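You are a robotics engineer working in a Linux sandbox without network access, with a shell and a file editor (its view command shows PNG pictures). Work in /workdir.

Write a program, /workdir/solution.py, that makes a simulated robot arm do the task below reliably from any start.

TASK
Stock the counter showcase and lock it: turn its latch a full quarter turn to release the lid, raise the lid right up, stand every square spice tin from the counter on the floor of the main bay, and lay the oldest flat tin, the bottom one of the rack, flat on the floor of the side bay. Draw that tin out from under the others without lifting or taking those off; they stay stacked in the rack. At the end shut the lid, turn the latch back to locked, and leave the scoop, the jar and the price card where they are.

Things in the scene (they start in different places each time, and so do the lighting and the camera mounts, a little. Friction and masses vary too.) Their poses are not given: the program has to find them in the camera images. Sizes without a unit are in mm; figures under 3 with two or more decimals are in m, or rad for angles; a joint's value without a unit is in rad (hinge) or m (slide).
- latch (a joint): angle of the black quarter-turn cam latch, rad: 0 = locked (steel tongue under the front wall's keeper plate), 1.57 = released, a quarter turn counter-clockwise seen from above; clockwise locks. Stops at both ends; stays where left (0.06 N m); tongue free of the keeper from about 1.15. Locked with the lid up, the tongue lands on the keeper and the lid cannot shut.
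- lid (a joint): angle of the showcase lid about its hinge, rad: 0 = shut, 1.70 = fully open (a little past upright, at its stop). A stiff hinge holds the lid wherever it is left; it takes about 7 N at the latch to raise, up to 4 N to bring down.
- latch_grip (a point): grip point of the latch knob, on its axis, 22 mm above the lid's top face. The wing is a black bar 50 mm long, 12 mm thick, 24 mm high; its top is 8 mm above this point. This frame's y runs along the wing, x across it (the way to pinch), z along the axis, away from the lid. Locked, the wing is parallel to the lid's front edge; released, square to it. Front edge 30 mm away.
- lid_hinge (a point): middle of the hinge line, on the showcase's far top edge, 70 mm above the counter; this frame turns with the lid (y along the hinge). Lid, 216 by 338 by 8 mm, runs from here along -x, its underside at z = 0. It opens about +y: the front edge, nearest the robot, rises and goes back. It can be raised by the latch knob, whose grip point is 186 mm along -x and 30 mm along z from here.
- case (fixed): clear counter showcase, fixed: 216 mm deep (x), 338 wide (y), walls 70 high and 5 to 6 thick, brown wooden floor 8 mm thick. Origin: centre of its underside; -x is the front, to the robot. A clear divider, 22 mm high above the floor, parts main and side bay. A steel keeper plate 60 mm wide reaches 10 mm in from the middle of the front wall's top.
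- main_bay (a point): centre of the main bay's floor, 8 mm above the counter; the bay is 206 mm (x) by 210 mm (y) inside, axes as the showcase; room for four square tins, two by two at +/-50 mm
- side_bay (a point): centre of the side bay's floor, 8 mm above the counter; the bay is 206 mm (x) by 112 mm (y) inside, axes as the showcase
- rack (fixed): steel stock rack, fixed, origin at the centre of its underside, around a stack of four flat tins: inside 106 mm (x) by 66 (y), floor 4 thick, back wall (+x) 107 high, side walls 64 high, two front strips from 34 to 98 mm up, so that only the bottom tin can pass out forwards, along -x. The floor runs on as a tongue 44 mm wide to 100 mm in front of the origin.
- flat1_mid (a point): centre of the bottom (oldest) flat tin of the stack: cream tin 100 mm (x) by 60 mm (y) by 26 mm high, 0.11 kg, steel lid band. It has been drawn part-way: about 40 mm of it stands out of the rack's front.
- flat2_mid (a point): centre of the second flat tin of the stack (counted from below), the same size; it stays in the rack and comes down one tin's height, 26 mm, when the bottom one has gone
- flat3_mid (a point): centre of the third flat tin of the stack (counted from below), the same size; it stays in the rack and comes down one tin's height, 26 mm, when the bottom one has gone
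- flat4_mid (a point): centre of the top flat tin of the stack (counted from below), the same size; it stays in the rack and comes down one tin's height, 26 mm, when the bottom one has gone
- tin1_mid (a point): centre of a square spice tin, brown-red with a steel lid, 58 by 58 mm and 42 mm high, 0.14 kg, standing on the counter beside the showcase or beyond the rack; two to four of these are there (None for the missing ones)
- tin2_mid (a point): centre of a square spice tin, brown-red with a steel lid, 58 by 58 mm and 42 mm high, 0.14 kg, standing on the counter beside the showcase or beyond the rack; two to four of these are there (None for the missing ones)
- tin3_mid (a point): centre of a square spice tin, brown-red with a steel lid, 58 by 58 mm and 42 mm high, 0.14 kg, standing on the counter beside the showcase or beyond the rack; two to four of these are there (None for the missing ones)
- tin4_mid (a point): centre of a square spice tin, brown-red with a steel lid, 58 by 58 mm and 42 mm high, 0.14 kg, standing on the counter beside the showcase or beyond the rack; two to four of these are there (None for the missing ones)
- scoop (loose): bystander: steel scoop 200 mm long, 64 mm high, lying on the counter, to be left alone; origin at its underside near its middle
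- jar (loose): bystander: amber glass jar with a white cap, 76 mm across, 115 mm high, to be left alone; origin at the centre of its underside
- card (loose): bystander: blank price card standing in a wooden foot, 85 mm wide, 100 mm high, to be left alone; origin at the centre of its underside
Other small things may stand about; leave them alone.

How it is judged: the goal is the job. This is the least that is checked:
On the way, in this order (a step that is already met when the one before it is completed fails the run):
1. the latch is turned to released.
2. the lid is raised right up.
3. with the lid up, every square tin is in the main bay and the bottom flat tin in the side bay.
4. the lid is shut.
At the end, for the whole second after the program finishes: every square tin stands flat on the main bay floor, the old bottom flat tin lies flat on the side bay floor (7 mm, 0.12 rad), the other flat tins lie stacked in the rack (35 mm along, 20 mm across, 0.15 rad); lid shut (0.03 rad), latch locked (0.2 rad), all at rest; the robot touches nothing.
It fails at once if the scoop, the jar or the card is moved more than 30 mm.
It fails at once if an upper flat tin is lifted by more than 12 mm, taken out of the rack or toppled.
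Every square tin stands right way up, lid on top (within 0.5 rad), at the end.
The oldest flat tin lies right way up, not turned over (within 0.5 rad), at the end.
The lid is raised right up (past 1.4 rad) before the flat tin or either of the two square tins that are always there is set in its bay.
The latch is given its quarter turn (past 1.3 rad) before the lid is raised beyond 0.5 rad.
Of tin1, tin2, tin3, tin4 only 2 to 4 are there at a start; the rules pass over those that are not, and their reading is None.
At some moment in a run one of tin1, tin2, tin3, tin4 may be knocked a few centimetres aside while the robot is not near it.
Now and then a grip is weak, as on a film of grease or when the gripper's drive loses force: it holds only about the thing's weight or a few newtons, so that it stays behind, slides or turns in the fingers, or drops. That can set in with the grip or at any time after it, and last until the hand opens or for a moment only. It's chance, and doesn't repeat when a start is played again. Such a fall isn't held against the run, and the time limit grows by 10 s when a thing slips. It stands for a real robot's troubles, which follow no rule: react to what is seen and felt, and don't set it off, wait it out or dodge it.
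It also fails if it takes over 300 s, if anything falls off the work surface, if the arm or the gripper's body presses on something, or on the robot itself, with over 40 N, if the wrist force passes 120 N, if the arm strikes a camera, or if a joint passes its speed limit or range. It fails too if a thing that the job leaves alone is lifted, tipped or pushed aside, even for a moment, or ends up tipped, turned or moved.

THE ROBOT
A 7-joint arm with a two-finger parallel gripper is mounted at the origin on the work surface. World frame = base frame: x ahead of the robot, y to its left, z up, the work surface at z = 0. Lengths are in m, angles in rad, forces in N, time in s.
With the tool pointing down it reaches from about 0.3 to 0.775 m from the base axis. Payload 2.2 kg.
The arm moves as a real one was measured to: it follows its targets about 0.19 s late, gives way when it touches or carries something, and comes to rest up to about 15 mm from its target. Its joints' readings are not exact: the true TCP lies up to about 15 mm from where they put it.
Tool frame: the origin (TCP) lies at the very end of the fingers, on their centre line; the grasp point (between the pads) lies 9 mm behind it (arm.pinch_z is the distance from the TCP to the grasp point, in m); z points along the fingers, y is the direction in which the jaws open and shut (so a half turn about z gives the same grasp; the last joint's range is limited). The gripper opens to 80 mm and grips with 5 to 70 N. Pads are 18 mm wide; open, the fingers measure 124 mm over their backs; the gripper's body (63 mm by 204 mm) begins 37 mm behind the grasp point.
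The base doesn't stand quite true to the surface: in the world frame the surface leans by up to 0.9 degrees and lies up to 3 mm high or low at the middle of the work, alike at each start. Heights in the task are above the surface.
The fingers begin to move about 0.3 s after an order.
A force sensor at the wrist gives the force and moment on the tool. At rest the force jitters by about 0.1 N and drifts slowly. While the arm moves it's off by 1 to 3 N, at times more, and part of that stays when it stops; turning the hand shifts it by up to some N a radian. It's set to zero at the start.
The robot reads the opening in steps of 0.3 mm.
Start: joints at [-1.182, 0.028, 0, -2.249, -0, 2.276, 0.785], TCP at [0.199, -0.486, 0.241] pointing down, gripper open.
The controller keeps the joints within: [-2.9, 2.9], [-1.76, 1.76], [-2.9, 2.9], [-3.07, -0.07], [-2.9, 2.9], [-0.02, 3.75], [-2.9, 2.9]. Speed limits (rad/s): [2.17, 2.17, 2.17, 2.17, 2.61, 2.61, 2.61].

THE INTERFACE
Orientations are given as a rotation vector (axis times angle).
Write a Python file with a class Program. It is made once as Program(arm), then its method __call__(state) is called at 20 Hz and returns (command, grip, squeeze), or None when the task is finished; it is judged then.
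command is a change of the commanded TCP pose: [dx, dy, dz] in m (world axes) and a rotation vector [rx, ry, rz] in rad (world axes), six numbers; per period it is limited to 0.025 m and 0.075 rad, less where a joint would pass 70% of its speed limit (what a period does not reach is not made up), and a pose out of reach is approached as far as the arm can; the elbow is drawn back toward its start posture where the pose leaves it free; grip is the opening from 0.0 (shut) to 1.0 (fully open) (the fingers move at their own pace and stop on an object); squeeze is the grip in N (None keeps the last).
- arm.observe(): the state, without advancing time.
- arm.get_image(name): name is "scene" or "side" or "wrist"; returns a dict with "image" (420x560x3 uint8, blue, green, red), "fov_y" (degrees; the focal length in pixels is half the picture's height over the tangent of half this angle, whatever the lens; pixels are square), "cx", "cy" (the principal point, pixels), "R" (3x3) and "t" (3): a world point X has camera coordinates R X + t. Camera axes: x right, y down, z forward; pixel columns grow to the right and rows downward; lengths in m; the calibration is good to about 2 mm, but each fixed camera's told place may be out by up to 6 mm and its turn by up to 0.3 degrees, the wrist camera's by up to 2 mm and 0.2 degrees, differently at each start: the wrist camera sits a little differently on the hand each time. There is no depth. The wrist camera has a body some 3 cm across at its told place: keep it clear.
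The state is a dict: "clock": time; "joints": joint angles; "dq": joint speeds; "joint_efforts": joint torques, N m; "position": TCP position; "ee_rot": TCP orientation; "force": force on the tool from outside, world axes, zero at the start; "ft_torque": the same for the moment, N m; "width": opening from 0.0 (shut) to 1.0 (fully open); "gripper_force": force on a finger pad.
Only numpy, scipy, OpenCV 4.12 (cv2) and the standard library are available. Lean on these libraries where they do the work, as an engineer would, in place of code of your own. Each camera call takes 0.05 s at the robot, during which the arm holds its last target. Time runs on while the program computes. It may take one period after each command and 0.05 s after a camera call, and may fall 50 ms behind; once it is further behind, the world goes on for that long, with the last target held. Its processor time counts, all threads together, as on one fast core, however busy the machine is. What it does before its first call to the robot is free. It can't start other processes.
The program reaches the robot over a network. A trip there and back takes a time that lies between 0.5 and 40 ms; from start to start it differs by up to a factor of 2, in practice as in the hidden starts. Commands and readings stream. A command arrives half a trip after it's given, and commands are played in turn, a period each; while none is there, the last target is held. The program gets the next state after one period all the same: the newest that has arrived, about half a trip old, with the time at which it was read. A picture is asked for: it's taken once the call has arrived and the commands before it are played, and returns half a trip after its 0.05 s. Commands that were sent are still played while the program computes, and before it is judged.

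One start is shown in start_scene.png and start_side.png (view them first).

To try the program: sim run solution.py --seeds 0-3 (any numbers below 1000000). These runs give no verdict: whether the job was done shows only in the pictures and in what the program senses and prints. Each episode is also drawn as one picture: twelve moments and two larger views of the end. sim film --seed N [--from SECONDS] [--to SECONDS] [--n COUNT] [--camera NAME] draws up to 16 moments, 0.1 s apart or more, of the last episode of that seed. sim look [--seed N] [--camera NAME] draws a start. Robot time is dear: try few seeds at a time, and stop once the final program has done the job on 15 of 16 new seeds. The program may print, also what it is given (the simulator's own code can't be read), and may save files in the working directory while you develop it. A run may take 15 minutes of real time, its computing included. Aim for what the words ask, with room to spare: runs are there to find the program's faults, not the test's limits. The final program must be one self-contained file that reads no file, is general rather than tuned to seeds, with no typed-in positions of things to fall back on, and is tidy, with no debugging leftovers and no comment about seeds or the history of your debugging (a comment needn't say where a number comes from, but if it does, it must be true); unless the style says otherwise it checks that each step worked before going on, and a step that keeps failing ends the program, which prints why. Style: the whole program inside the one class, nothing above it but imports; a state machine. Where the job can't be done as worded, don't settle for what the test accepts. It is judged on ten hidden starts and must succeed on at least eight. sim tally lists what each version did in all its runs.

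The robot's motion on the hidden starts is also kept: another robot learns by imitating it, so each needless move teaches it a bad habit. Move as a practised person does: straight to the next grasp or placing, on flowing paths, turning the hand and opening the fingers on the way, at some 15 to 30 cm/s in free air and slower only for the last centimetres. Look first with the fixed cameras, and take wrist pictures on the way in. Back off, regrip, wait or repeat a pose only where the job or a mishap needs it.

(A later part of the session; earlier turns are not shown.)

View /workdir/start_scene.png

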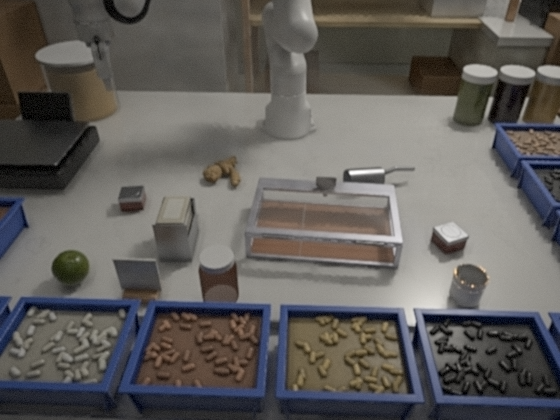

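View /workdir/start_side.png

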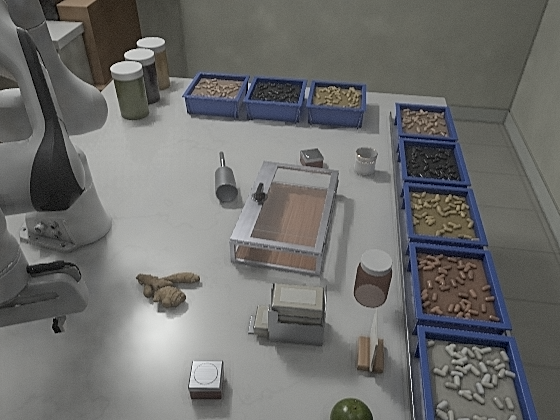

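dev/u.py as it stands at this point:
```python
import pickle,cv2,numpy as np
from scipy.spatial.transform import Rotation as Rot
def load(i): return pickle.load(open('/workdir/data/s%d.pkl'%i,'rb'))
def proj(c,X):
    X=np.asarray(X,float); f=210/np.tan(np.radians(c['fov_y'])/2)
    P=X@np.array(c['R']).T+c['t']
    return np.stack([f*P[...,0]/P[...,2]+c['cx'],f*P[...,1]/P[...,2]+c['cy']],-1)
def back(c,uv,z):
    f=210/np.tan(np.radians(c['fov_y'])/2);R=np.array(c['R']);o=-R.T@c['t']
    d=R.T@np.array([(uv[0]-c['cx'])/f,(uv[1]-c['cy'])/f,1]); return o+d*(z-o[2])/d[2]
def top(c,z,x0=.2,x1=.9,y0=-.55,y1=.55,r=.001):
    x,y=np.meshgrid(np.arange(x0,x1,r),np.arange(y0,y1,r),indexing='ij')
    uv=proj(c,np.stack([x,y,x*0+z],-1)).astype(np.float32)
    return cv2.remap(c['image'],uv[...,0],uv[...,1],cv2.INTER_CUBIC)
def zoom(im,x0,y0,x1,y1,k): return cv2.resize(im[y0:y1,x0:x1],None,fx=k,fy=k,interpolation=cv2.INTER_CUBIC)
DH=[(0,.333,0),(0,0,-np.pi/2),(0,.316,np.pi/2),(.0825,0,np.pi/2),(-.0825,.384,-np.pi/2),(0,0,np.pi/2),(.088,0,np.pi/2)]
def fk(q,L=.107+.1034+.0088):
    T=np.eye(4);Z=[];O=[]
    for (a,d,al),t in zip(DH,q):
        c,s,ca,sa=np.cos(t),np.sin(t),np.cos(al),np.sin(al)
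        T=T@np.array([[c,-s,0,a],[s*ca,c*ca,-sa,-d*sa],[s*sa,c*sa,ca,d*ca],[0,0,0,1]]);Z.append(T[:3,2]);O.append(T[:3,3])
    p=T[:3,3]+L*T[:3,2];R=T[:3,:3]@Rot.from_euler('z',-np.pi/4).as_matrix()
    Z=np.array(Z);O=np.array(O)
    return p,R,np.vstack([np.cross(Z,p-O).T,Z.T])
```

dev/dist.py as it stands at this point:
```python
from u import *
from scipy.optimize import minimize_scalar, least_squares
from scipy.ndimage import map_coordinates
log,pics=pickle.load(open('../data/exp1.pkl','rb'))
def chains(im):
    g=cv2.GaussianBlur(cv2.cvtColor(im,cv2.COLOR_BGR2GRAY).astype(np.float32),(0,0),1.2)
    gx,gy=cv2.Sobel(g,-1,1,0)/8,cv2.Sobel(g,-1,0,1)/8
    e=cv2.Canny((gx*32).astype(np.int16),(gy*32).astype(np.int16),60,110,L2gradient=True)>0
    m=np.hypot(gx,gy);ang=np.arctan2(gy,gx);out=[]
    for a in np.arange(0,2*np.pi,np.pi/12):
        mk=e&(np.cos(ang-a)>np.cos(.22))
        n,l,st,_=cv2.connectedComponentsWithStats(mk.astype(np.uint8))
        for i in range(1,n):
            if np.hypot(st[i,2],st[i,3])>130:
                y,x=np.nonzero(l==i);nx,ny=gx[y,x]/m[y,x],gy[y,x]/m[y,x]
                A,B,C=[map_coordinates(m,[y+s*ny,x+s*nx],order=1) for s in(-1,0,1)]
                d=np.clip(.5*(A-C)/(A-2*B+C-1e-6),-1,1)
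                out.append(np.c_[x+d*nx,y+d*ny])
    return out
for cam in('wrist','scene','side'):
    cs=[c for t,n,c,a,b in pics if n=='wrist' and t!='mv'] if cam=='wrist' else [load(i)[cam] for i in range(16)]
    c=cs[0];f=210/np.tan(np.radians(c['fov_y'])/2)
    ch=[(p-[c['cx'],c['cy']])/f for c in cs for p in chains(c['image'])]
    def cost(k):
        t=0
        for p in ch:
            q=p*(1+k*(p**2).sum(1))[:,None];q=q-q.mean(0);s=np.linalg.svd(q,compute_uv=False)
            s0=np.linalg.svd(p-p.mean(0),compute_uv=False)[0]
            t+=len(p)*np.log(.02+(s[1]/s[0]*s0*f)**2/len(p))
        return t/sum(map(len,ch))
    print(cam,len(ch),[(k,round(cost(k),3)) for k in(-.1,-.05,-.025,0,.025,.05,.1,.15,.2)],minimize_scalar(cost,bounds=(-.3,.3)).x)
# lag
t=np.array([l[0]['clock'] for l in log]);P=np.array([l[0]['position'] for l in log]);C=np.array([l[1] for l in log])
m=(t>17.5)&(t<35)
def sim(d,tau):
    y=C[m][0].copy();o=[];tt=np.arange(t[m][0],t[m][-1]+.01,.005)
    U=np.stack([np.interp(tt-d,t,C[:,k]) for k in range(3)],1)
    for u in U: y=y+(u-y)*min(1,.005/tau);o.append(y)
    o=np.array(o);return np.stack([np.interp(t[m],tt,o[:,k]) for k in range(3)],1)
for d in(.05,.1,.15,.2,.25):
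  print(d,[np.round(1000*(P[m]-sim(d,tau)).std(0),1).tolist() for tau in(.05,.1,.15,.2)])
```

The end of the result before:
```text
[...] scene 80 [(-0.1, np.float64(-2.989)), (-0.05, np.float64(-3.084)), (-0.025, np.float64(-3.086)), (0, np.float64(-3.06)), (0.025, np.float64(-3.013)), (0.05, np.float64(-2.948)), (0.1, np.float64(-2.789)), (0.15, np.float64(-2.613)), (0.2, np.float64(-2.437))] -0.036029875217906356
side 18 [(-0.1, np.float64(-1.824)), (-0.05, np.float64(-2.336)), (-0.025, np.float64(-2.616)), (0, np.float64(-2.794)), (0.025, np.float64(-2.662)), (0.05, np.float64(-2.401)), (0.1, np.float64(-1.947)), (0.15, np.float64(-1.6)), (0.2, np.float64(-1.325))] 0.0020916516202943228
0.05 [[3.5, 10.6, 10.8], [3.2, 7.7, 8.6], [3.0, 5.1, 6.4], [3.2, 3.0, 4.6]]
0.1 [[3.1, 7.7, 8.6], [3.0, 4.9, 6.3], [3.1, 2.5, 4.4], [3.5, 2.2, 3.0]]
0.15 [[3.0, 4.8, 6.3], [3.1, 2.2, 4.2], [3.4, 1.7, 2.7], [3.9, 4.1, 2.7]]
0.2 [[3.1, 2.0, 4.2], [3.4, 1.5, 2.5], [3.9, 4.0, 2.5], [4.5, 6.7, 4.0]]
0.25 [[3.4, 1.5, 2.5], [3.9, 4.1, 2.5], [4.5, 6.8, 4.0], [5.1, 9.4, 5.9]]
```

```bash
cd /workdir/dev; python3 - <<'E'
from u import *
log,pics=pickle.load(open('../data/exp1.pkl','rb'))
W=[(t,c) for t,n,c,a,b in pics if n=='wrist']
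print([(i,t) for i,(t,c) in enumerate(W)])
o=[]
for i,z in((14,.078),(11,.078),(14,.008),(20,.078)):
    im=top(W[i][1],z,.39,.69,-.09,.31,.0005)
    for k in range(0,800,40): cv2.line(im,(k,0),(k,8),(0,255,255),1); cv2.putText(im,'%d'%(-90+k/2),(k,20),0,.3,(0,255,255))
    for k in range(0,600,40): cv2.line(im,(0,k),(8,k),(0,255,255),1); cv2.putText(im,'%d'%(390+k/2),(10,k),0,.3,(0,255,255))
    o.append(im)
cv2.imwrite('../pics/a.png',np.vstack([np.hstack(o[:2]),np.hstack(o[2:])]))
E
```

View /workdir/pics/a.png

```text
[(0, 'mv'), (1, 'tinR'), (2, 'mv'), (3, 'tinR2'), (4, 'up'), (5, 'rack'), (6, 'mv'), (7, 'rack2'), (8, 'up'), (9, 'mv'), (10, 'mv'), (11, 'knob'), (12, 'mv'), (13, 'knob2'), (14, 'case'), (15, 'case2'), (16, 'mv'), (17, 'tinL'), (18, 'tinL2'), (19, 'far'), (20, 'shut'), (21, '60')]
```

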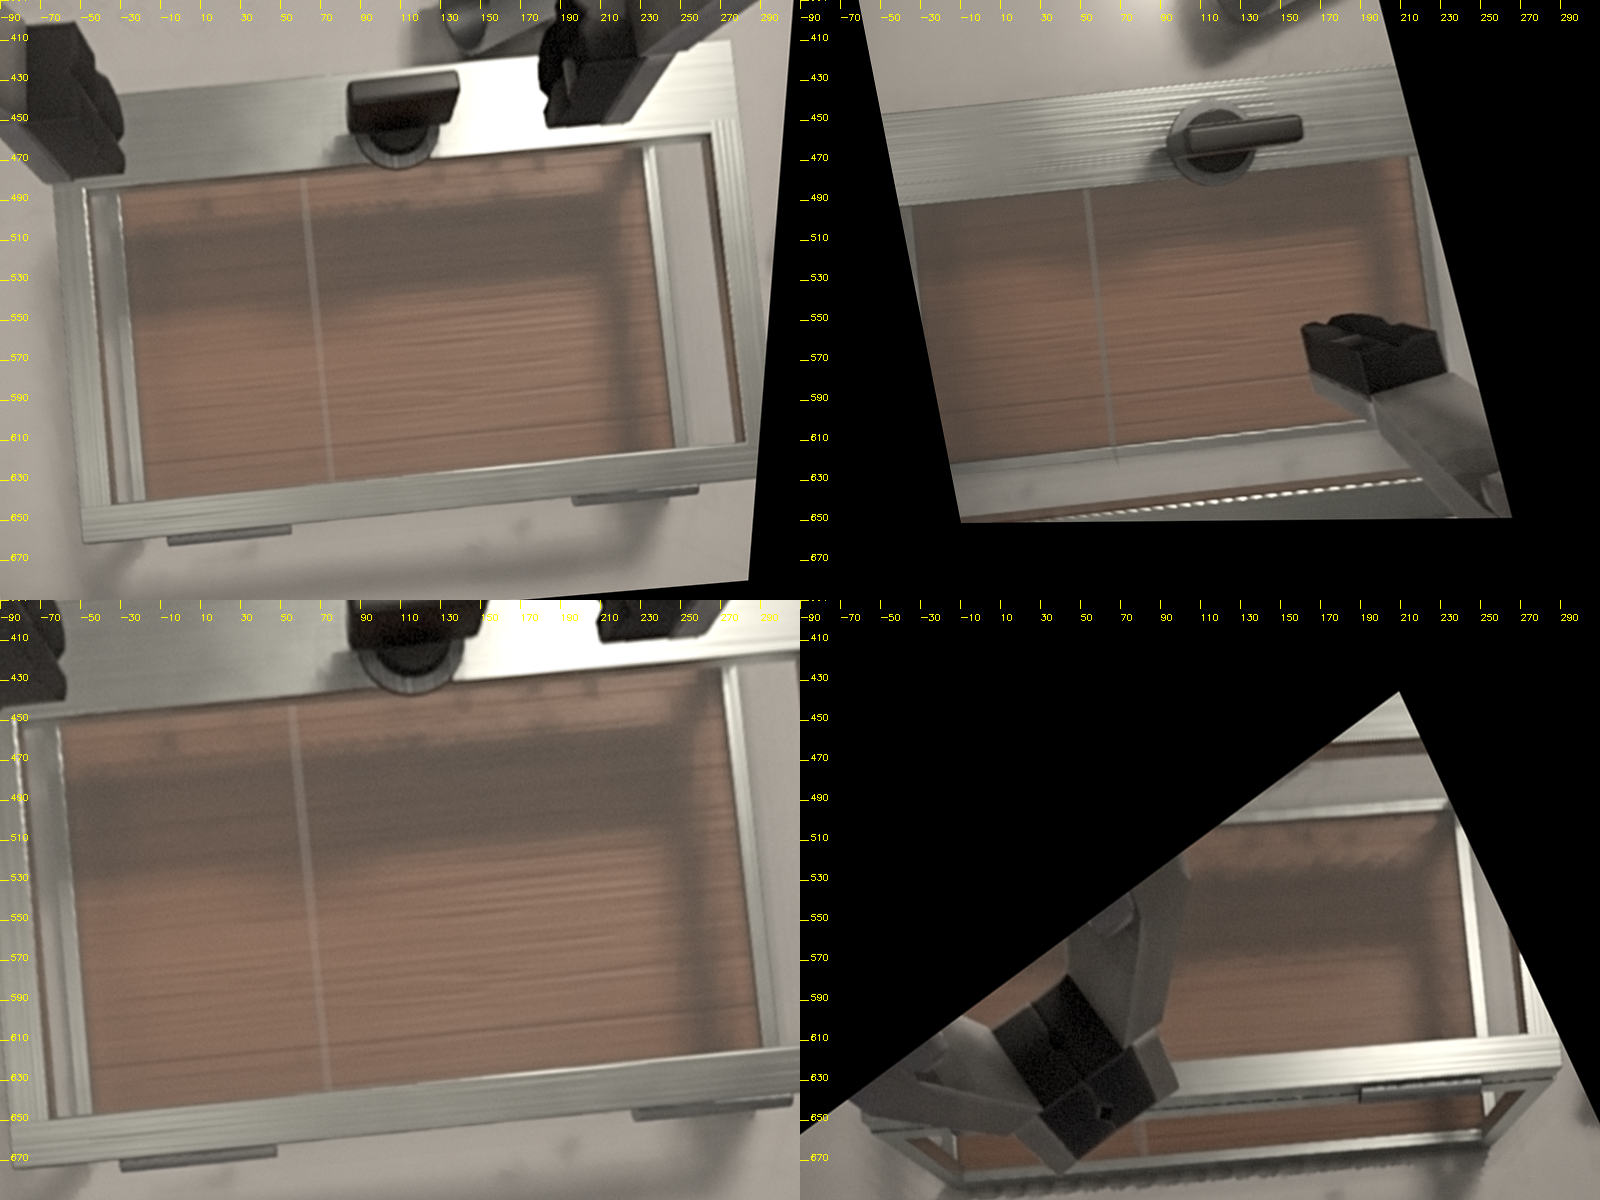

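```bash
cd /workdir/dev; python3 - <<'E'
from u import *
D=[load(i) for i in range(16)]
g=[np.log(cv2.GaussianBlur(d['wrist']['image'][...,1].astype(np.float32),(0,0),1)+10) for d in D]
g=[np.hypot(cv2.Sobel(x,-1,1,0),cv2.Sobel(x,-1,0,1)) for x in g]
for i in range(16):
    o=[]
    for x0,x1 in((110,160),(400,450)):
        r=cv2.matchTemplate(g[i][298:400,x0-12:x1+12],g[0][310:388,x0:x1],cv2.TM_CCOEFF_NORMED); o.append(np.array(cv2.minMaxLoc(r)[3])-12)
    print(i,o)
o=[]
for i in (0,4,6,8):
  for cam in('scene','side'):
    im=cv2.GaussianBlur(D[i][cam]['image'],(0,0),.8).astype(np.float32)+8
    l=np.log(im); red=l[...,2]-l[...,1]; yel=l[...,1]-l[...,0]
    red-=np.median(red[150:300,100:400]);yel-=np.median(yel[150:300,100:400])
    sl=np.s_[130:320,60:500] if cam=='scene' else np.s_[120:420,160:400]
    a=np.clip(np.hstack([red[sl]*400+60,yel[sl]*600+100]),0,255).astype(np.uint8)
    o.append(np.pad(a,((0,300-a.shape[0]),(0,0))))
cv2.imwrite('../pics/a.png',np.vstack([np.hstack(o[i:i+2]) for i in range(0,8,2)]))
E
```

View /workdir/pics/a.png

```text
0 [array([0, 0]), array([0, 0])]
1 [array([-7, -1]), array([-7, -1])]
2 [array([-1,  0]), array([-3,  0])]
3 [array([-3, -3]), array([-2, -3])]
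4 [array([ 0, -9]), array([-4, -8])]
5 [array([  0, -11]), array([ -2, -10])]
6 [array([-2, -1]), array([ 1, -1])]
7 [array([-5, -4]), array([-4, -3])]
8 [array([-6, -2]), array([-5, -1])]
9 [array([ 0, -3]), array([ 1, -2])]
10 [array([-5, -2]), array([-8, -2])]
11 [array([ 1, -2]), array([-2,  0])]
12 [array([-5, -4]), array([-2, -3])]
13 [array([ 0, -2]), array([ 1, -2])]
14 [array([-1, -1]), array([-1, -1])]
15 [array([-10,  -3]), array([-8, -3])]
```

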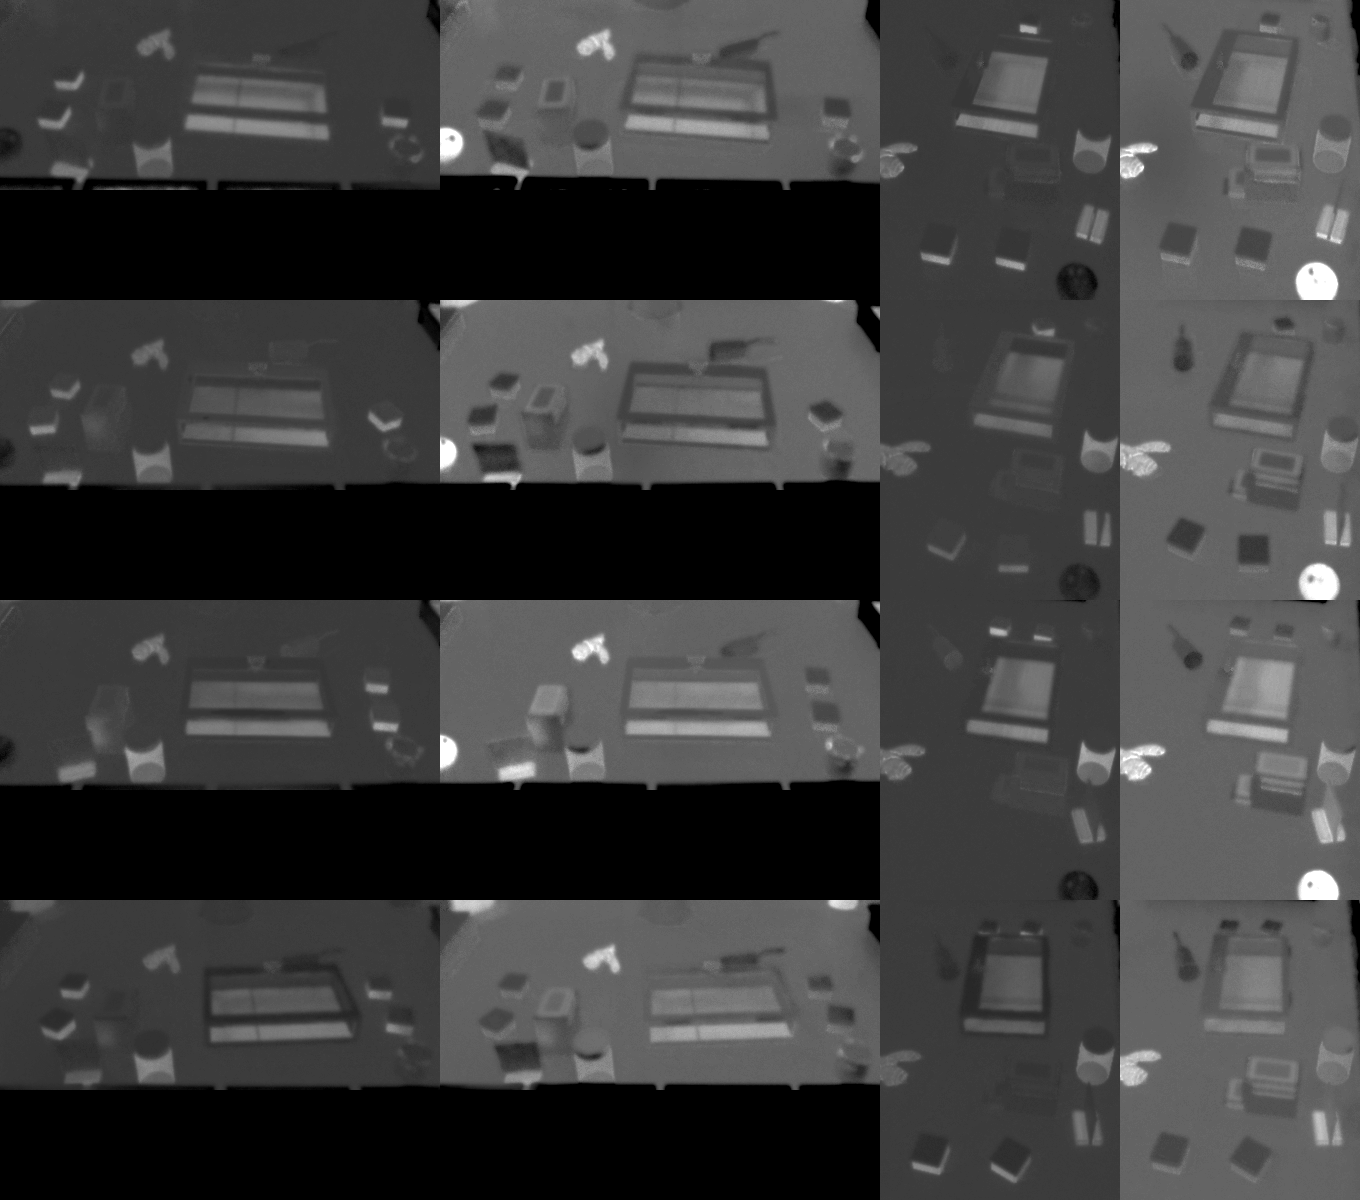

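```bash
cd /workdir/dev; cat > vis.py <<'E'
from types import SimpleNamespace

import cv2
import numpy as np
from scipy.spatial.transform import Rotation


class Program:
    # ------------------------------------------------------------------ sizes
    TIN, TIN_H = 0.058, 0.042
    FLAT_L, FLAT_W, FLAT_H = 0.100, 0.060, 0.026
    CASE_X, CASE_Y, WALL_H, FLOOR_H, LID_TOP = 0.108, 0.169, 0.070, 0.008, 0.078
    RACK_FLOOR, STACK_TOP, FLAT_OUT = 0.004, 0.108, 0.043

    # Kinds of model feature; each has a score map, after the 8 maps of oriented edges.
    EDGE, LINE, RED, NOT_RED, WOOD, CREAM, DARK = -1, -2, 8, 9, 10, 11, 12

    # ----------------------------------------------------------------- models
    # A model is an array with a row per feature: point, tangent, the normals of the two
    # faces that meet there (it is seen when either faces the camera), and kind.

    @staticmethod
    def rot_z(angle):
        c, s = np.cos(angle), np.sin(angle)
        return np.array([[c, -s, 0], [s, c, 0], [0, 0, 1.0]])

    @classmethod
    def segment(cls, a, b, count, face=(0, 0, 1), other=None, kind=EDGE):
        a, b = np.array(a, float), np.array(b, float)
        points = a + np.outer((np.arange(count) + 0.5) / count * 0.9 + 0.05, b - a)
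        rest = np.r_[(b - a) / np.linalg.norm(b - a), face, face if other is None else other, kind]
        return np.hstack([points, np.tile(rest, (count, 1))])

    @classmethod
    def outline(cls, x0, x1, y0, y1, z, nx, ny, kind=EDGE, upright=False):
        """A level rectangle, on a top face or, if upright, round the sides of a box."""
        sides = [((x0, y0), (x1, y0), nx, (0, -1, 0)), ((x1, y0), (x1, y1), ny, (1, 0, 0)),
                 ((x1, y1), (x0, y1), nx, (0, 1, 0)), ((x0, y1), (x0, y0), ny, (-1, 0, 0))]
        return np.vstack([cls.segment((*a, z), (*b, z), n, out if upright else (0, 0, 1), kind=kind)
                          for a, b, n, out in sides])

    @classmethod
    def square(cls, half, z, count, kind=EDGE, upright=False):
        return cls.outline(-half, half, -half, half, z, count, count, kind, upright)

    @classmethod
    def corners(cls, x0, x1, y0, y1, z0, z1, count):
        """The four upright edges of a box."""
        return np.vstack([cls.segment((x, y, z0), (x, y, z1), count, (sx, 0, 0), (0, sy, 0))
                          for x, sx in ((x0, -1), (x1, 1)) for y, sy in ((y0, -1), (y1, 1))])

    @classmethod
    def circle(cls, x, radius, z, count, kind=EDGE, arc=(0, 2 * np.pi)):
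        a = arc[0] + (np.arange(count) + 0.5) / count * (arc[1] - arc[0])
        return np.array([[x + radius * c, radius * s, z, -s, c, 0, 0, 0, 1, 0, 0, 1, kind]
                         for c, s in zip(np.cos(a), np.sin(a))])

    @staticmethod
    def moved(model, turn, shift):
        out = model.copy()
        out[:, :12] = (model[:, :12].reshape(-1, 3) @ turn.T).reshape(-1, 12)
        out[:, :3] += shift
        return out

    def build_models(self):
        seg, box = self.segment, self.outline
        h, top = self.TIN / 2, self.TIN_H
        self.tin_far = np.vstack([
            self.square(h, top, 5), self.square(h, 0.001, 4, upright=True),
            self.square(h, 0.031, 4, upright=True), self.corners(-h, h, -h, h, 0.004, 0.036, 2),
            self.square(h, 0.010, 4, self.RED, True), self.square(h, 0.022, 4, self.RED, True),
            self.square(h - 0.010, top, 2, self.NOT_RED), self.square(h + 0.012, 0, 3, self.NOT_RED, True)])

        x, y, z = self.CASE_X, self.CASE_Y, self.LID_TOP
        self.case_far = np.vstack([
            box(-x, x, -y, y, z, 10, 14), box(-0.064, 0.092, -0.153, 0.153, z, 8, 12),
            box(-x, x, -y, y, 0.001, 8, 10, upright=True), self.corners(-x, x, -y, y, 0.01, 0.07, 2),
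            box(-x, x, -y, y, 0.028, 8, 10, self.WOOD, True), box(-x, x, -y, y, 0.050, 8, 10, self.WOOD, True),
            box(-x + 0.01, x - 0.008, -y + 0.008, y - 0.008, z, 4, 6, self.NOT_RED),
            seg((-0.078, -0.02, 0.098), (-0.078, 0.02, 0.098), 8, kind=self.DARK)])

        a, b, z = self.FLAT_L / 2, self.FLAT_W / 2, self.STACK_TOP
        end, low = -a - self.FLAT_OUT, self.RACK_FLOOR + self.FLAT_H
        self.rack_far = np.vstack([
            box(-a, a, -b, b, z, 8, 6), box(-0.035, 0.035, -0.018, 0.018, z, 5, 3),
            box(-0.043, 0.043, -0.024, 0.024, z, 6, 3, self.CREAM),
            box(-0.056, 0.056, -0.036, 0.036, 0.001, 8, 6, upright=True),
            seg((-0.04, -0.036, 0.064), (0.05, -0.036, 0.064), 6, (0, -1, 0)),
            self.corners(-0.056, 0.056, -0.036, 0.036, 0.005, 0.064, 3),
            seg((end, -b, low), (end, b, low), 5, (0, -1, 0)),
            seg((end, -b, low), (-0.06, -b, low), 3, (0, -1, 0)),
            seg((end, b, low), (-0.07, b, low), 2, (0, -1, 0))])

    # ----------------------------------------------------------------- vision

    def make_view(self, shot):
        """A picture as log brightness, redness and yellowness, with its camera."""
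        smooth = cv2.GaussianBlur(shot["image"].astype(np.float32), (0, 0), 0.8)
        mix = np.array([[0.25, 0.5, 0.25], [0, -1, 1], [-1, 1, 0]], np.float32)
        pixels = cv2.transform(cv2.log(smooth + 10), mix)
        pixels -= np.median(pixels[140:320:6, 100:400:6].reshape(-1, 3), axis=0)
        turn, shift = np.array(shot["R"]), np.array(shot["t"])
        focal = pixels.shape[0] / 2 / np.tan(np.radians(shot["fov_y"]) / 2)
        lens = np.array([[focal, 0, shot["cx"]], [0, focal, shot["cy"]], [0, 0, 1]])
        return SimpleNamespace(pixels=pixels, matrix=lens @ turn, eye=-turn.T @ shift, focal=focal,
                               hidden=np.zeros(pixels.shape[:2], np.uint8), maps={})

    @staticmethod
    def project(view, points):
        p = (points - view.eye) @ view.matrix.T
        return p[..., :2] / np.maximum(p[..., 2:], 1e-3)

    @staticmethod
    def back_project(view, pixel, z):
        ray = np.linalg.solve(view.matrix, [*pixel, 1.0])
        return view.eye + ray * (z - view.eye[2]) / ray[2]

    def score_maps(self, view, shrink):
        """For each kind of feature, how well each pixel shows it, from 0 to 1."""
        if shrink not in view.maps:
            pixels = cv2.resize(view.pixels, None, fx=1 / shrink, fy=1 / shrink, interpolation=cv2.INTER_AREA)
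            weights = np.array([1, 2.5, 2.5], np.float32)
            gx, gy = (cv2.Sobel(pixels, -1, i, 1 - i, scale=1 / 8) * weights for i in (1, 0))
            total = np.ones((1, 3), np.float32)
            cos2, sin2, power = (cv2.transform(g, total) for g in (gx * gx - gy * gy, 2 * gx * gy, gx * gx + gy * gy))
            gain = np.sqrt(power) / (np.sqrt(power) + 0.025) / (power + 1e-9)
            cos2, sin2 = cos2 * gain, sin2 * gain
            maps = []
            for angle in np.arange(8) * np.pi / 4:
                along = np.maximum(cv2.addWeighted(cos2, np.cos(angle), sin2, np.sin(angle), 0), 0)
                maps.append(cv2.blur(along * along, (3, 3)) * 1.6)
            light, red, yellow = cv2.split(pixels)
            maps += [np.clip(m, 0, 1) for m in (
                (red - yellow - 0.03) / 0.12, (0.13 - red) / 0.08, (red - 0.04) / 0.08,
                np.minimum(yellow / 0.04, (0.1 - np.abs(red)) / 0.04), (-light - 0.4) / 0.5)]
            maps = np.array(maps)
            hidden = view.hidden[::shrink, ::shrink][:maps.shape[1], :maps.shape[2]] > 0
            hidden[[0, -1]] = hidden[:, [0, -1]] = True
            maps[:, hidden] = 0.2
            view.maps[shrink] = maps
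        return view.maps[shrink]

    def facing(self, view, model):
        """The features of a placed model that face the camera, their pixels and edge normals."""
        ray = view.eye - model[:, :3]
        ray /= np.linalg.norm(ray, axis=1, keepdims=True)
        keep = np.maximum((ray * model[:, 6:9]).sum(1), (ray * model[:, 9:12]).sum(1)) > 0.15
        model = model[keep]
        pixel = self.project(view, model[:, :3])
        along = self.project(view, model[:, :3] + 1e-3 * model[:, 3:6]) - pixel
        along /= np.linalg.norm(along, axis=1, keepdims=True) + 1e-9
        return model, pixel, np.c_[along[:, 1], -along[:, 0]]

    def match(self, view, model, centre, shifts, shrink):
        """Mean feature score of a turned model at centre + each of the shifts."""
        maps = self.score_maps(view, shrink)
        model, _, normal = self.facing(view, self.moved(model, np.eye(3), centre))
        if len(model) == 0:
            return np.zeros(len(shifts))
        direction = np.rint(np.arctan2(normal[:, 1], normal[:, 0]) * 8 / np.pi) % 8
        layer = np.where(model[:, 12] < 0, direction, model[:, 12]).astype(np.int32)
        a = ((model[:, :3] - view.eye) @ view.matrix.T).astype(np.float32)
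        b = (shifts @ view.matrix.T).astype(np.float32)
        scale = 1 / (shrink * np.maximum(b[:, 2:] + a[:, 2], 1e-3))
        _, rows, cols = maps.shape
        u = np.clip((b[:, :1] + a[:, 0]) * scale + 0.5 / shrink, 0, cols - 1).astype(np.int32)
        v = np.clip((b[:, 1:2] + a[:, 1]) * scale + 0.5 / shrink, 0, rows - 1).astype(np.int32)
        return maps.take((layer * rows + v) * cols + u).mean(1)

    def search(self, views, model, pose, span, step, yaws, shrink=1):
        """Best pose (x, y, z, yaw) on a grid round the given one, and its score."""
        axes = [np.arange(-round(s / step), round(s / step) + 1) * step for s in span]
        shifts = np.stack(np.meshgrid(*axes, indexing="ij"), -1).reshape(-1, 3)
        best, best_score = pose, -1.0
        for yaw in pose[3] + np.asarray(yaws):
            turned = self.moved(model, self.rot_z(yaw), 0)
            score = np.mean([self.match(v, turned, pose[:3], shifts, shrink) for v in views], axis=0)
            if score.max() > best_score:
                best, best_score = np.r_[pose[:3] + shifts[score.argmax()], yaw], score.max()
        return best, best_score

    def polish(self, views, model, pose, turn=0.06):
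        """Fit each fixed view on its own, as their calibrations differ; mean pose and each score."""
        fits = []
        for view in views:
            fit, _ = self.search([view], model, pose, (0.012, 0.012, 0), 0.003, np.linspace(-turn, turn, 7))
            fits.append(self.search([view], model, fit, (0.002, 0.002, 0), 0.001, np.linspace(-turn, turn, 7) / 4))
        poses, scores = (np.array(x) for x in zip(*fits))
        return np.average(poses, axis=0, weights=scores ** 3 + 1e-9), scores

    def find_fixture(self, views, model):
        """Search the arm's whole reach for a fixture that faces the robot."""
        pose, _ = self.search(views, model, np.array([0.54, 0, 0, 0]), (0.2, 0.5, 0), 0.01, (-0.16, 0, 0.16), 2)
        pose, _ = self.search(views, model, pose, (0.016, 0.016, 0), 0.004, np.linspace(-0.16, 0.16, 9))
        return self.polish(views, model, pose, 0.045)

    def find_tins(self, views):
        """Square tins standing on the counter, from their red sides."""
        found = []
        for view in views:
            red = (self.score_maps(view, 1)[self.RED] > 0.6).astype(np.uint8)
            _, _, stats, centres = cv2.connectedComponentsWithStats(red)
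            for area, centre in zip(stats[1:, 4], centres[1:]):
                seed = self.back_project(view, centre, 0.016)
                away = (seed - view.eye)[:2]
                seed = np.r_[seed[:2] + 0.025 * away / np.linalg.norm(away), 0, 0]
                if not 30 < area < 700 or not 0.28 < np.hypot(*seed[:2]) < 0.8 or seed[0] < 0.1:
                    continue
                if self.in_case(seed, 0.01) or any(np.hypot(*(seed - t)[:2]) < 0.03 for t, _ in found):
                    continue
                pose, _ = self.search(views, self.tin_far, seed, (0.024, 0.024, 0), 0.004, np.arange(9) * np.pi / 18)
                pose, scores = self.polish(views, self.tin_far, pose, 0.12)
                if all(np.hypot(*(pose - t)[:2]) > 0.045 for t, _ in found):
                    found.append((pose, scores))
        return found

    def to_local(self, pose, points):
        return (points - pose[:3]) @ self.rot_z(pose[3])

    def to_world(self, pose, points):
        return np.asarray(points) @ self.rot_z(pose[3]).T + pose[:3]

    def in_case(self, point, margin=0.0):
        x, y, _ = np.abs(self.to_local(self.case, point[:3]))
        return x < self.CASE_X + margin and y < self.CASE_Y + margin
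E
cat > t1.py <<'E'
from u import *
from vis import Program
import time
np.set_printoptions(precision=3,suppress=True,linewidth=200)
cv2.setNumThreads(1)
p=Program();p.build_models()
def draw(im,v,model,pose,k,off):
    m,px,_=p.facing(v,p.moved(model,p.rot_z(pose[3]),pose[:3]))
    for q,r in zip(px,m):
        cv2.circle(im,tuple(np.rint((q-off+.5)*k-.5).astype(int)),1,(0,255,0) if r[12]<0 else (255,0,255),-1)
O=[];R=[]
for i in range(16):
    d=load(i);t=time.time();V=[p.make_view(d[n]) for n in('scene','side')]
    p.case,s1=p.find_fixture(V,p.case_far);t1=time.time();rack,s2=p.find_fixture(V,p.rack_far);t2=time.time();T=p.find_tins(V)
    print(i,p.case,s1,rack,s2,'%.2f %.2f %.2f'%(t1-t,t2-t1,time.time()-t2))
    for a in T: print('     ',*a)
    R.append((p.case,rack,T))
    o=[]
    for v,n,b in zip(V,('scene','side'),((70,150,490,310),(170,120,410,420))):
        im=zoom(d[n]['image'],*b,2.5)
        for m,ps in [(p.case_far,p.case),(p.rack_far,rack)]+[(p.tin_far,t[0]) for t in T]: draw(im,v,m,ps,2.5,np.array(b[:2]))
        o.append(np.pad(im,((0,750-im.shape[0]),(0,0),(0,0))))
    O.append(np.hstack(o))
cv2.imwrite('../pics/a.png',np.vstack([O[1],O[6]]));pickle.dump(R,open('../data/far.pkl','wb'))
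E
python3 t1.py
```

View /workdir/pics/a.png

```text
0 [ 0.53   0.099  0.    -0.081] [0.729 0.927] [ 0.608 -0.216  0.     0.059] [0.465 0.695] 0.31 0.06 0.05
      [ 0.447 -0.38   0.    -0.02 ] [0.807 0.906]
      [ 0.586 -0.374  0.     1.458] [0.816 0.937]
      [ 0.564  0.422  0.    -0.137] [0.725 0.888]
1 [0.534 0.12  0.    0.097] [0.906 0.811] [ 0.599 -0.23   0.    -0.004] [0.669 0.76 ] 0.25 0.05 0.15
      [0.449 0.41  0.    1.253] [0.777 0.694]
      [ 0.465 -0.368  0.     0.409] [0.913 0.931]
      [ 0.58  -0.362  0.     1.099] [0.815 0.74 ]
      [0.558 0.402 0.    1.338] [0.981 0.668]
      [ 0.673 -0.299  0.     1.4  ] [0.418 0.375]
      [ 0.681 -0.139  0.     0.002] [0.566 0.433]
      [ 0.764 -0.052  0.    -0.057] [0.719 0.55 ]
2 [ 0.527  0.102  0.    -0.073] [0.774 0.881] [ 0.609 -0.216  0.    -0.1  ] [0.597 0.659] 0.21 0.04 0.08
      [ 0.45  -0.357  0.    -0.007] [0.865 0.909]
      [0.451 0.419 0.    0.197] [0.901 0.818]
      [ 0.579 -0.385  0.     0.379] [0.896 1.022]
      [ 0.572  0.412  0.    -0.075] [0.81  0.877]
      [ 0.686 -0.13   0.     0.027] [0.567 0.392]
      [ 0.756 -0.062  0.     0.022] [0.681 0.55 ]
3 [0.52  0.095 0.    0.013] [0.793 0.776] [ 0.589 -0.228  0.    -0.089] [0.688 0.705] 0.23 0.05 0.05
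      [ 0.463 -0.372  0.     1.331] [0.882 0.881]
      [0.452 0.412 0.    0.2  ] [0.898 0.958]
      [ 0.691 -0.163  0.     0.092] [0.565 0.379]
4 [ 0.537  0.107  0.    -0.073] [0.866 0.738] [ 0.6   -0.23   0.    -0.071] [0.56  0.599] 0.21 0.06 0.10
      [ 0.444 -0.378  0.     1.364] [0.725 0.707]
      [0.561 0.413 0.    0.434] [0.821 0.774]
      [ 0.576 -0.39   0.     0.209] [0.798 0.862]
      [ 0.668 -0.111  0.     0.067] [0.498 0.41 ]
      [ 0.732 -0.311  0.     0.226] [0.573 0.373]
      [ 0.754 -0.044  0.     0.022] [0.666 0.556]
5 [ 0.539  0.12   0.    -0.042] [0.745 0.923] [ 0.585 -0.229  0.    -0.119] [0.604 0.693] 0.17 0.06 0.12
      [0.302 0.201 0.    0.397] [0.564 0.667]
      [ 0.452 -0.364  0.     0.207] [0.942 1.043]
      [0.444 0.4   0.    1.065] [0.942 0.587]
      [ 0.595 -0.394  0.     1.403] [0.886 0.94 ]
      [0.574 0.397 0.    0.429] [0.891 0.537]
      [ 0.677 -0.158  0.     0.088] [0.555 0.396]
6 [ 0.533  0.102  0.    -0.018] [0.948 0.777] [ 0.621 -0.22   0.     0.048] [0.615 0.592] 0.21 0.06 0.08
      [ 0.445  0.421  0.    -0.09 ] [0.707 0.892]
      [0.584 0.4   0.    1.402] [0.844 0.818]
      [ 0.651 -0.163  0.     0.041] [0.537 0.529]
      [0.333 0.249 0.    1.437] [0.529 0.387]
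      [ 0.76  -0.065  0.    -0.002] [0.664 0.552]
7 [ 0.529  0.125  0.    -0.051] [0.727 0.718] [ 0.59  -0.215  0.     0.075] [0.676 0.759] 0.21 0.06 0.07
      [0.423 0.397 0.    1.316] [0.847 0.558]
      [ 0.431 -0.373  0.     0.429] [0.966 0.921]
      [ 0.584 -0.375  0.     1.21 ] [0.888 0.967]
      [ 0.667 -0.127  0.    -0.094] [0.517 0.414]
8 [0.53  0.121 0.    0.057] [0.716 0.696] [ 0.617 -0.233  0.    -0.024] [0.498 0.595] 0.21 0.06 0.11
      [ 0.438 -0.389  0.    -0.106] [0.72  0.733]
      [0.444 0.392 0.    1.43 ] [0.815 0.596]
      [ 0.591 -0.382  0.     1.121] [0.8   0.748]
      [0.574 0.406 0.    1.257] [0.813 0.567]
      [ 0.68  -0.155  0.    -0.012] [0.524 0.36 ]
      [ 0.762 -0.066  0.     0.157] [0.68  0.464]
9 [0.542 0.101 0.    0.062] [0.727 0.806] [ 0.606 -0.212  0.     0.113] [0.585 0.698] 0.19 0.05 0.07
      [0.437 0.416 0.    1.231] [0.848 0.665]
      [ 0.596 -0.388  0.     1.351] [0.857 0.877]
      [0.553 0.423 0.    0.031] [0.823 0.776]
      [ 0.672 -0.128  0.    -0.022] [0.554 0.415]
10 [ 0.546  0.104  0.    -0.063] [0.802 0.665] [ 0.602 -0.227  0.     0.093] [0.598 0.668] 0.20 0.05 0.04
      [ 0.581 -0.367  0.     1.251] [0.759 0.653]
      [0.558 0.406 0.    0.091] [0.843 0.801]
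      [ 0.678 -0.15   0.     0.127] [0.55  0.432]
11 [ 0.514  0.104  0.    -0.096] [0.71  0.586] [ 0.589 -0.216  0.    -0.072] [0.478 0.598] 0.16 0.05 0.08
      [ 0.443 -0.375  0.     1.262] [0.835 0.716]
      [ 0.595 -0.392  0.     1.429] [0.825 0.672]
      [0.57  0.392 0.    1.286] [0.903 0.581]
      [ 0.673 -0.17   0.     0.168] [0.609 0.386]
      [ 0.755 -0.073  0.     0.   ] [0.666 0.527]
12 [ 0.521  0.127  0.    -0.054] [0.713 0.817] [ 0.597 -0.229  0.    -0.07 ] [0.68  0.695] 0.17 0.05 0.09
      [ 0.438 -0.357  0.     0.273] [0.885 0.937]
      [0.456 0.393 0.    0.167] [0.849 0.694]
      [ 0.581 -0.383  0.     0.11 ] [0.796 0.979]
      [0.556 0.419 0.    0.271] [0.852 0.818]
      [ 0.683 -0.139  0.     0.03 ] [0.606 0.388]
      [ 0.759 -0.049  0.     0.069] [0.702 0.542]
13 [ 0.543  0.123  0.    -0.042] [0.773 0.938] [ 0.584 -0.213  0.    -0.11 ] [0.552 0.531] 0.18 0.05 0.09
      [0.451 0.406 0.    0.053] [0.806 0.58 ]
      [ 0.453 -0.357  0.     0.127] [0.829 1.075]
      [0.573 0.398 0.    1.125] [0.873 0.549]
      [ 0.596 -0.388  0.     0.39 ] [0.919 0.991]
      [ 0.678 -0.139  0.     0.056] [0.533 0.393]
14 [0.541 0.099 0.    0.08 ] [0.749 0.8  ] [ 0.606 -0.225  0.     0.054] [0.695 0.808] 0.18 0.05 0.10
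      [ 0.456 -0.39   0.     0.246] [0.858 0.889]
      [0.455 0.41  0.    0.314] [0.861 0.895]
      [ 0.577 -0.392  0.     1.408] [0.803 0.86 ]
      [0.571 0.393 0.    0.246] [0.856 0.788]
      [ 0.68  -0.123  0.     0.351] [0.53  0.397]
      [ 0.756 -0.053  0.    -0.018] [0.685 0.576]
15 [ 0.538  0.121  0.    -0.099] [0.742 0.806] [ 0.604 -0.233  0.    -0.013] [0.591 0.655] 0.17 0.06 0.11
      [0.434 0.395 0.    1.252] [0.918 0.73 ]
      [ 0.458 -0.362  0.     0.18 ] [0.922 0.925]
      [0.562 0.396 0.    0.069] [0.909 0.871]
      [ 0.579 -0.366  0.     1.441] [0.834 0.844]
      [ 0.667 -0.14   0.     0.128] [0.52  0.351]
      [ 0.759 -0.047  0.     0.074] [0.694 0.518]
```

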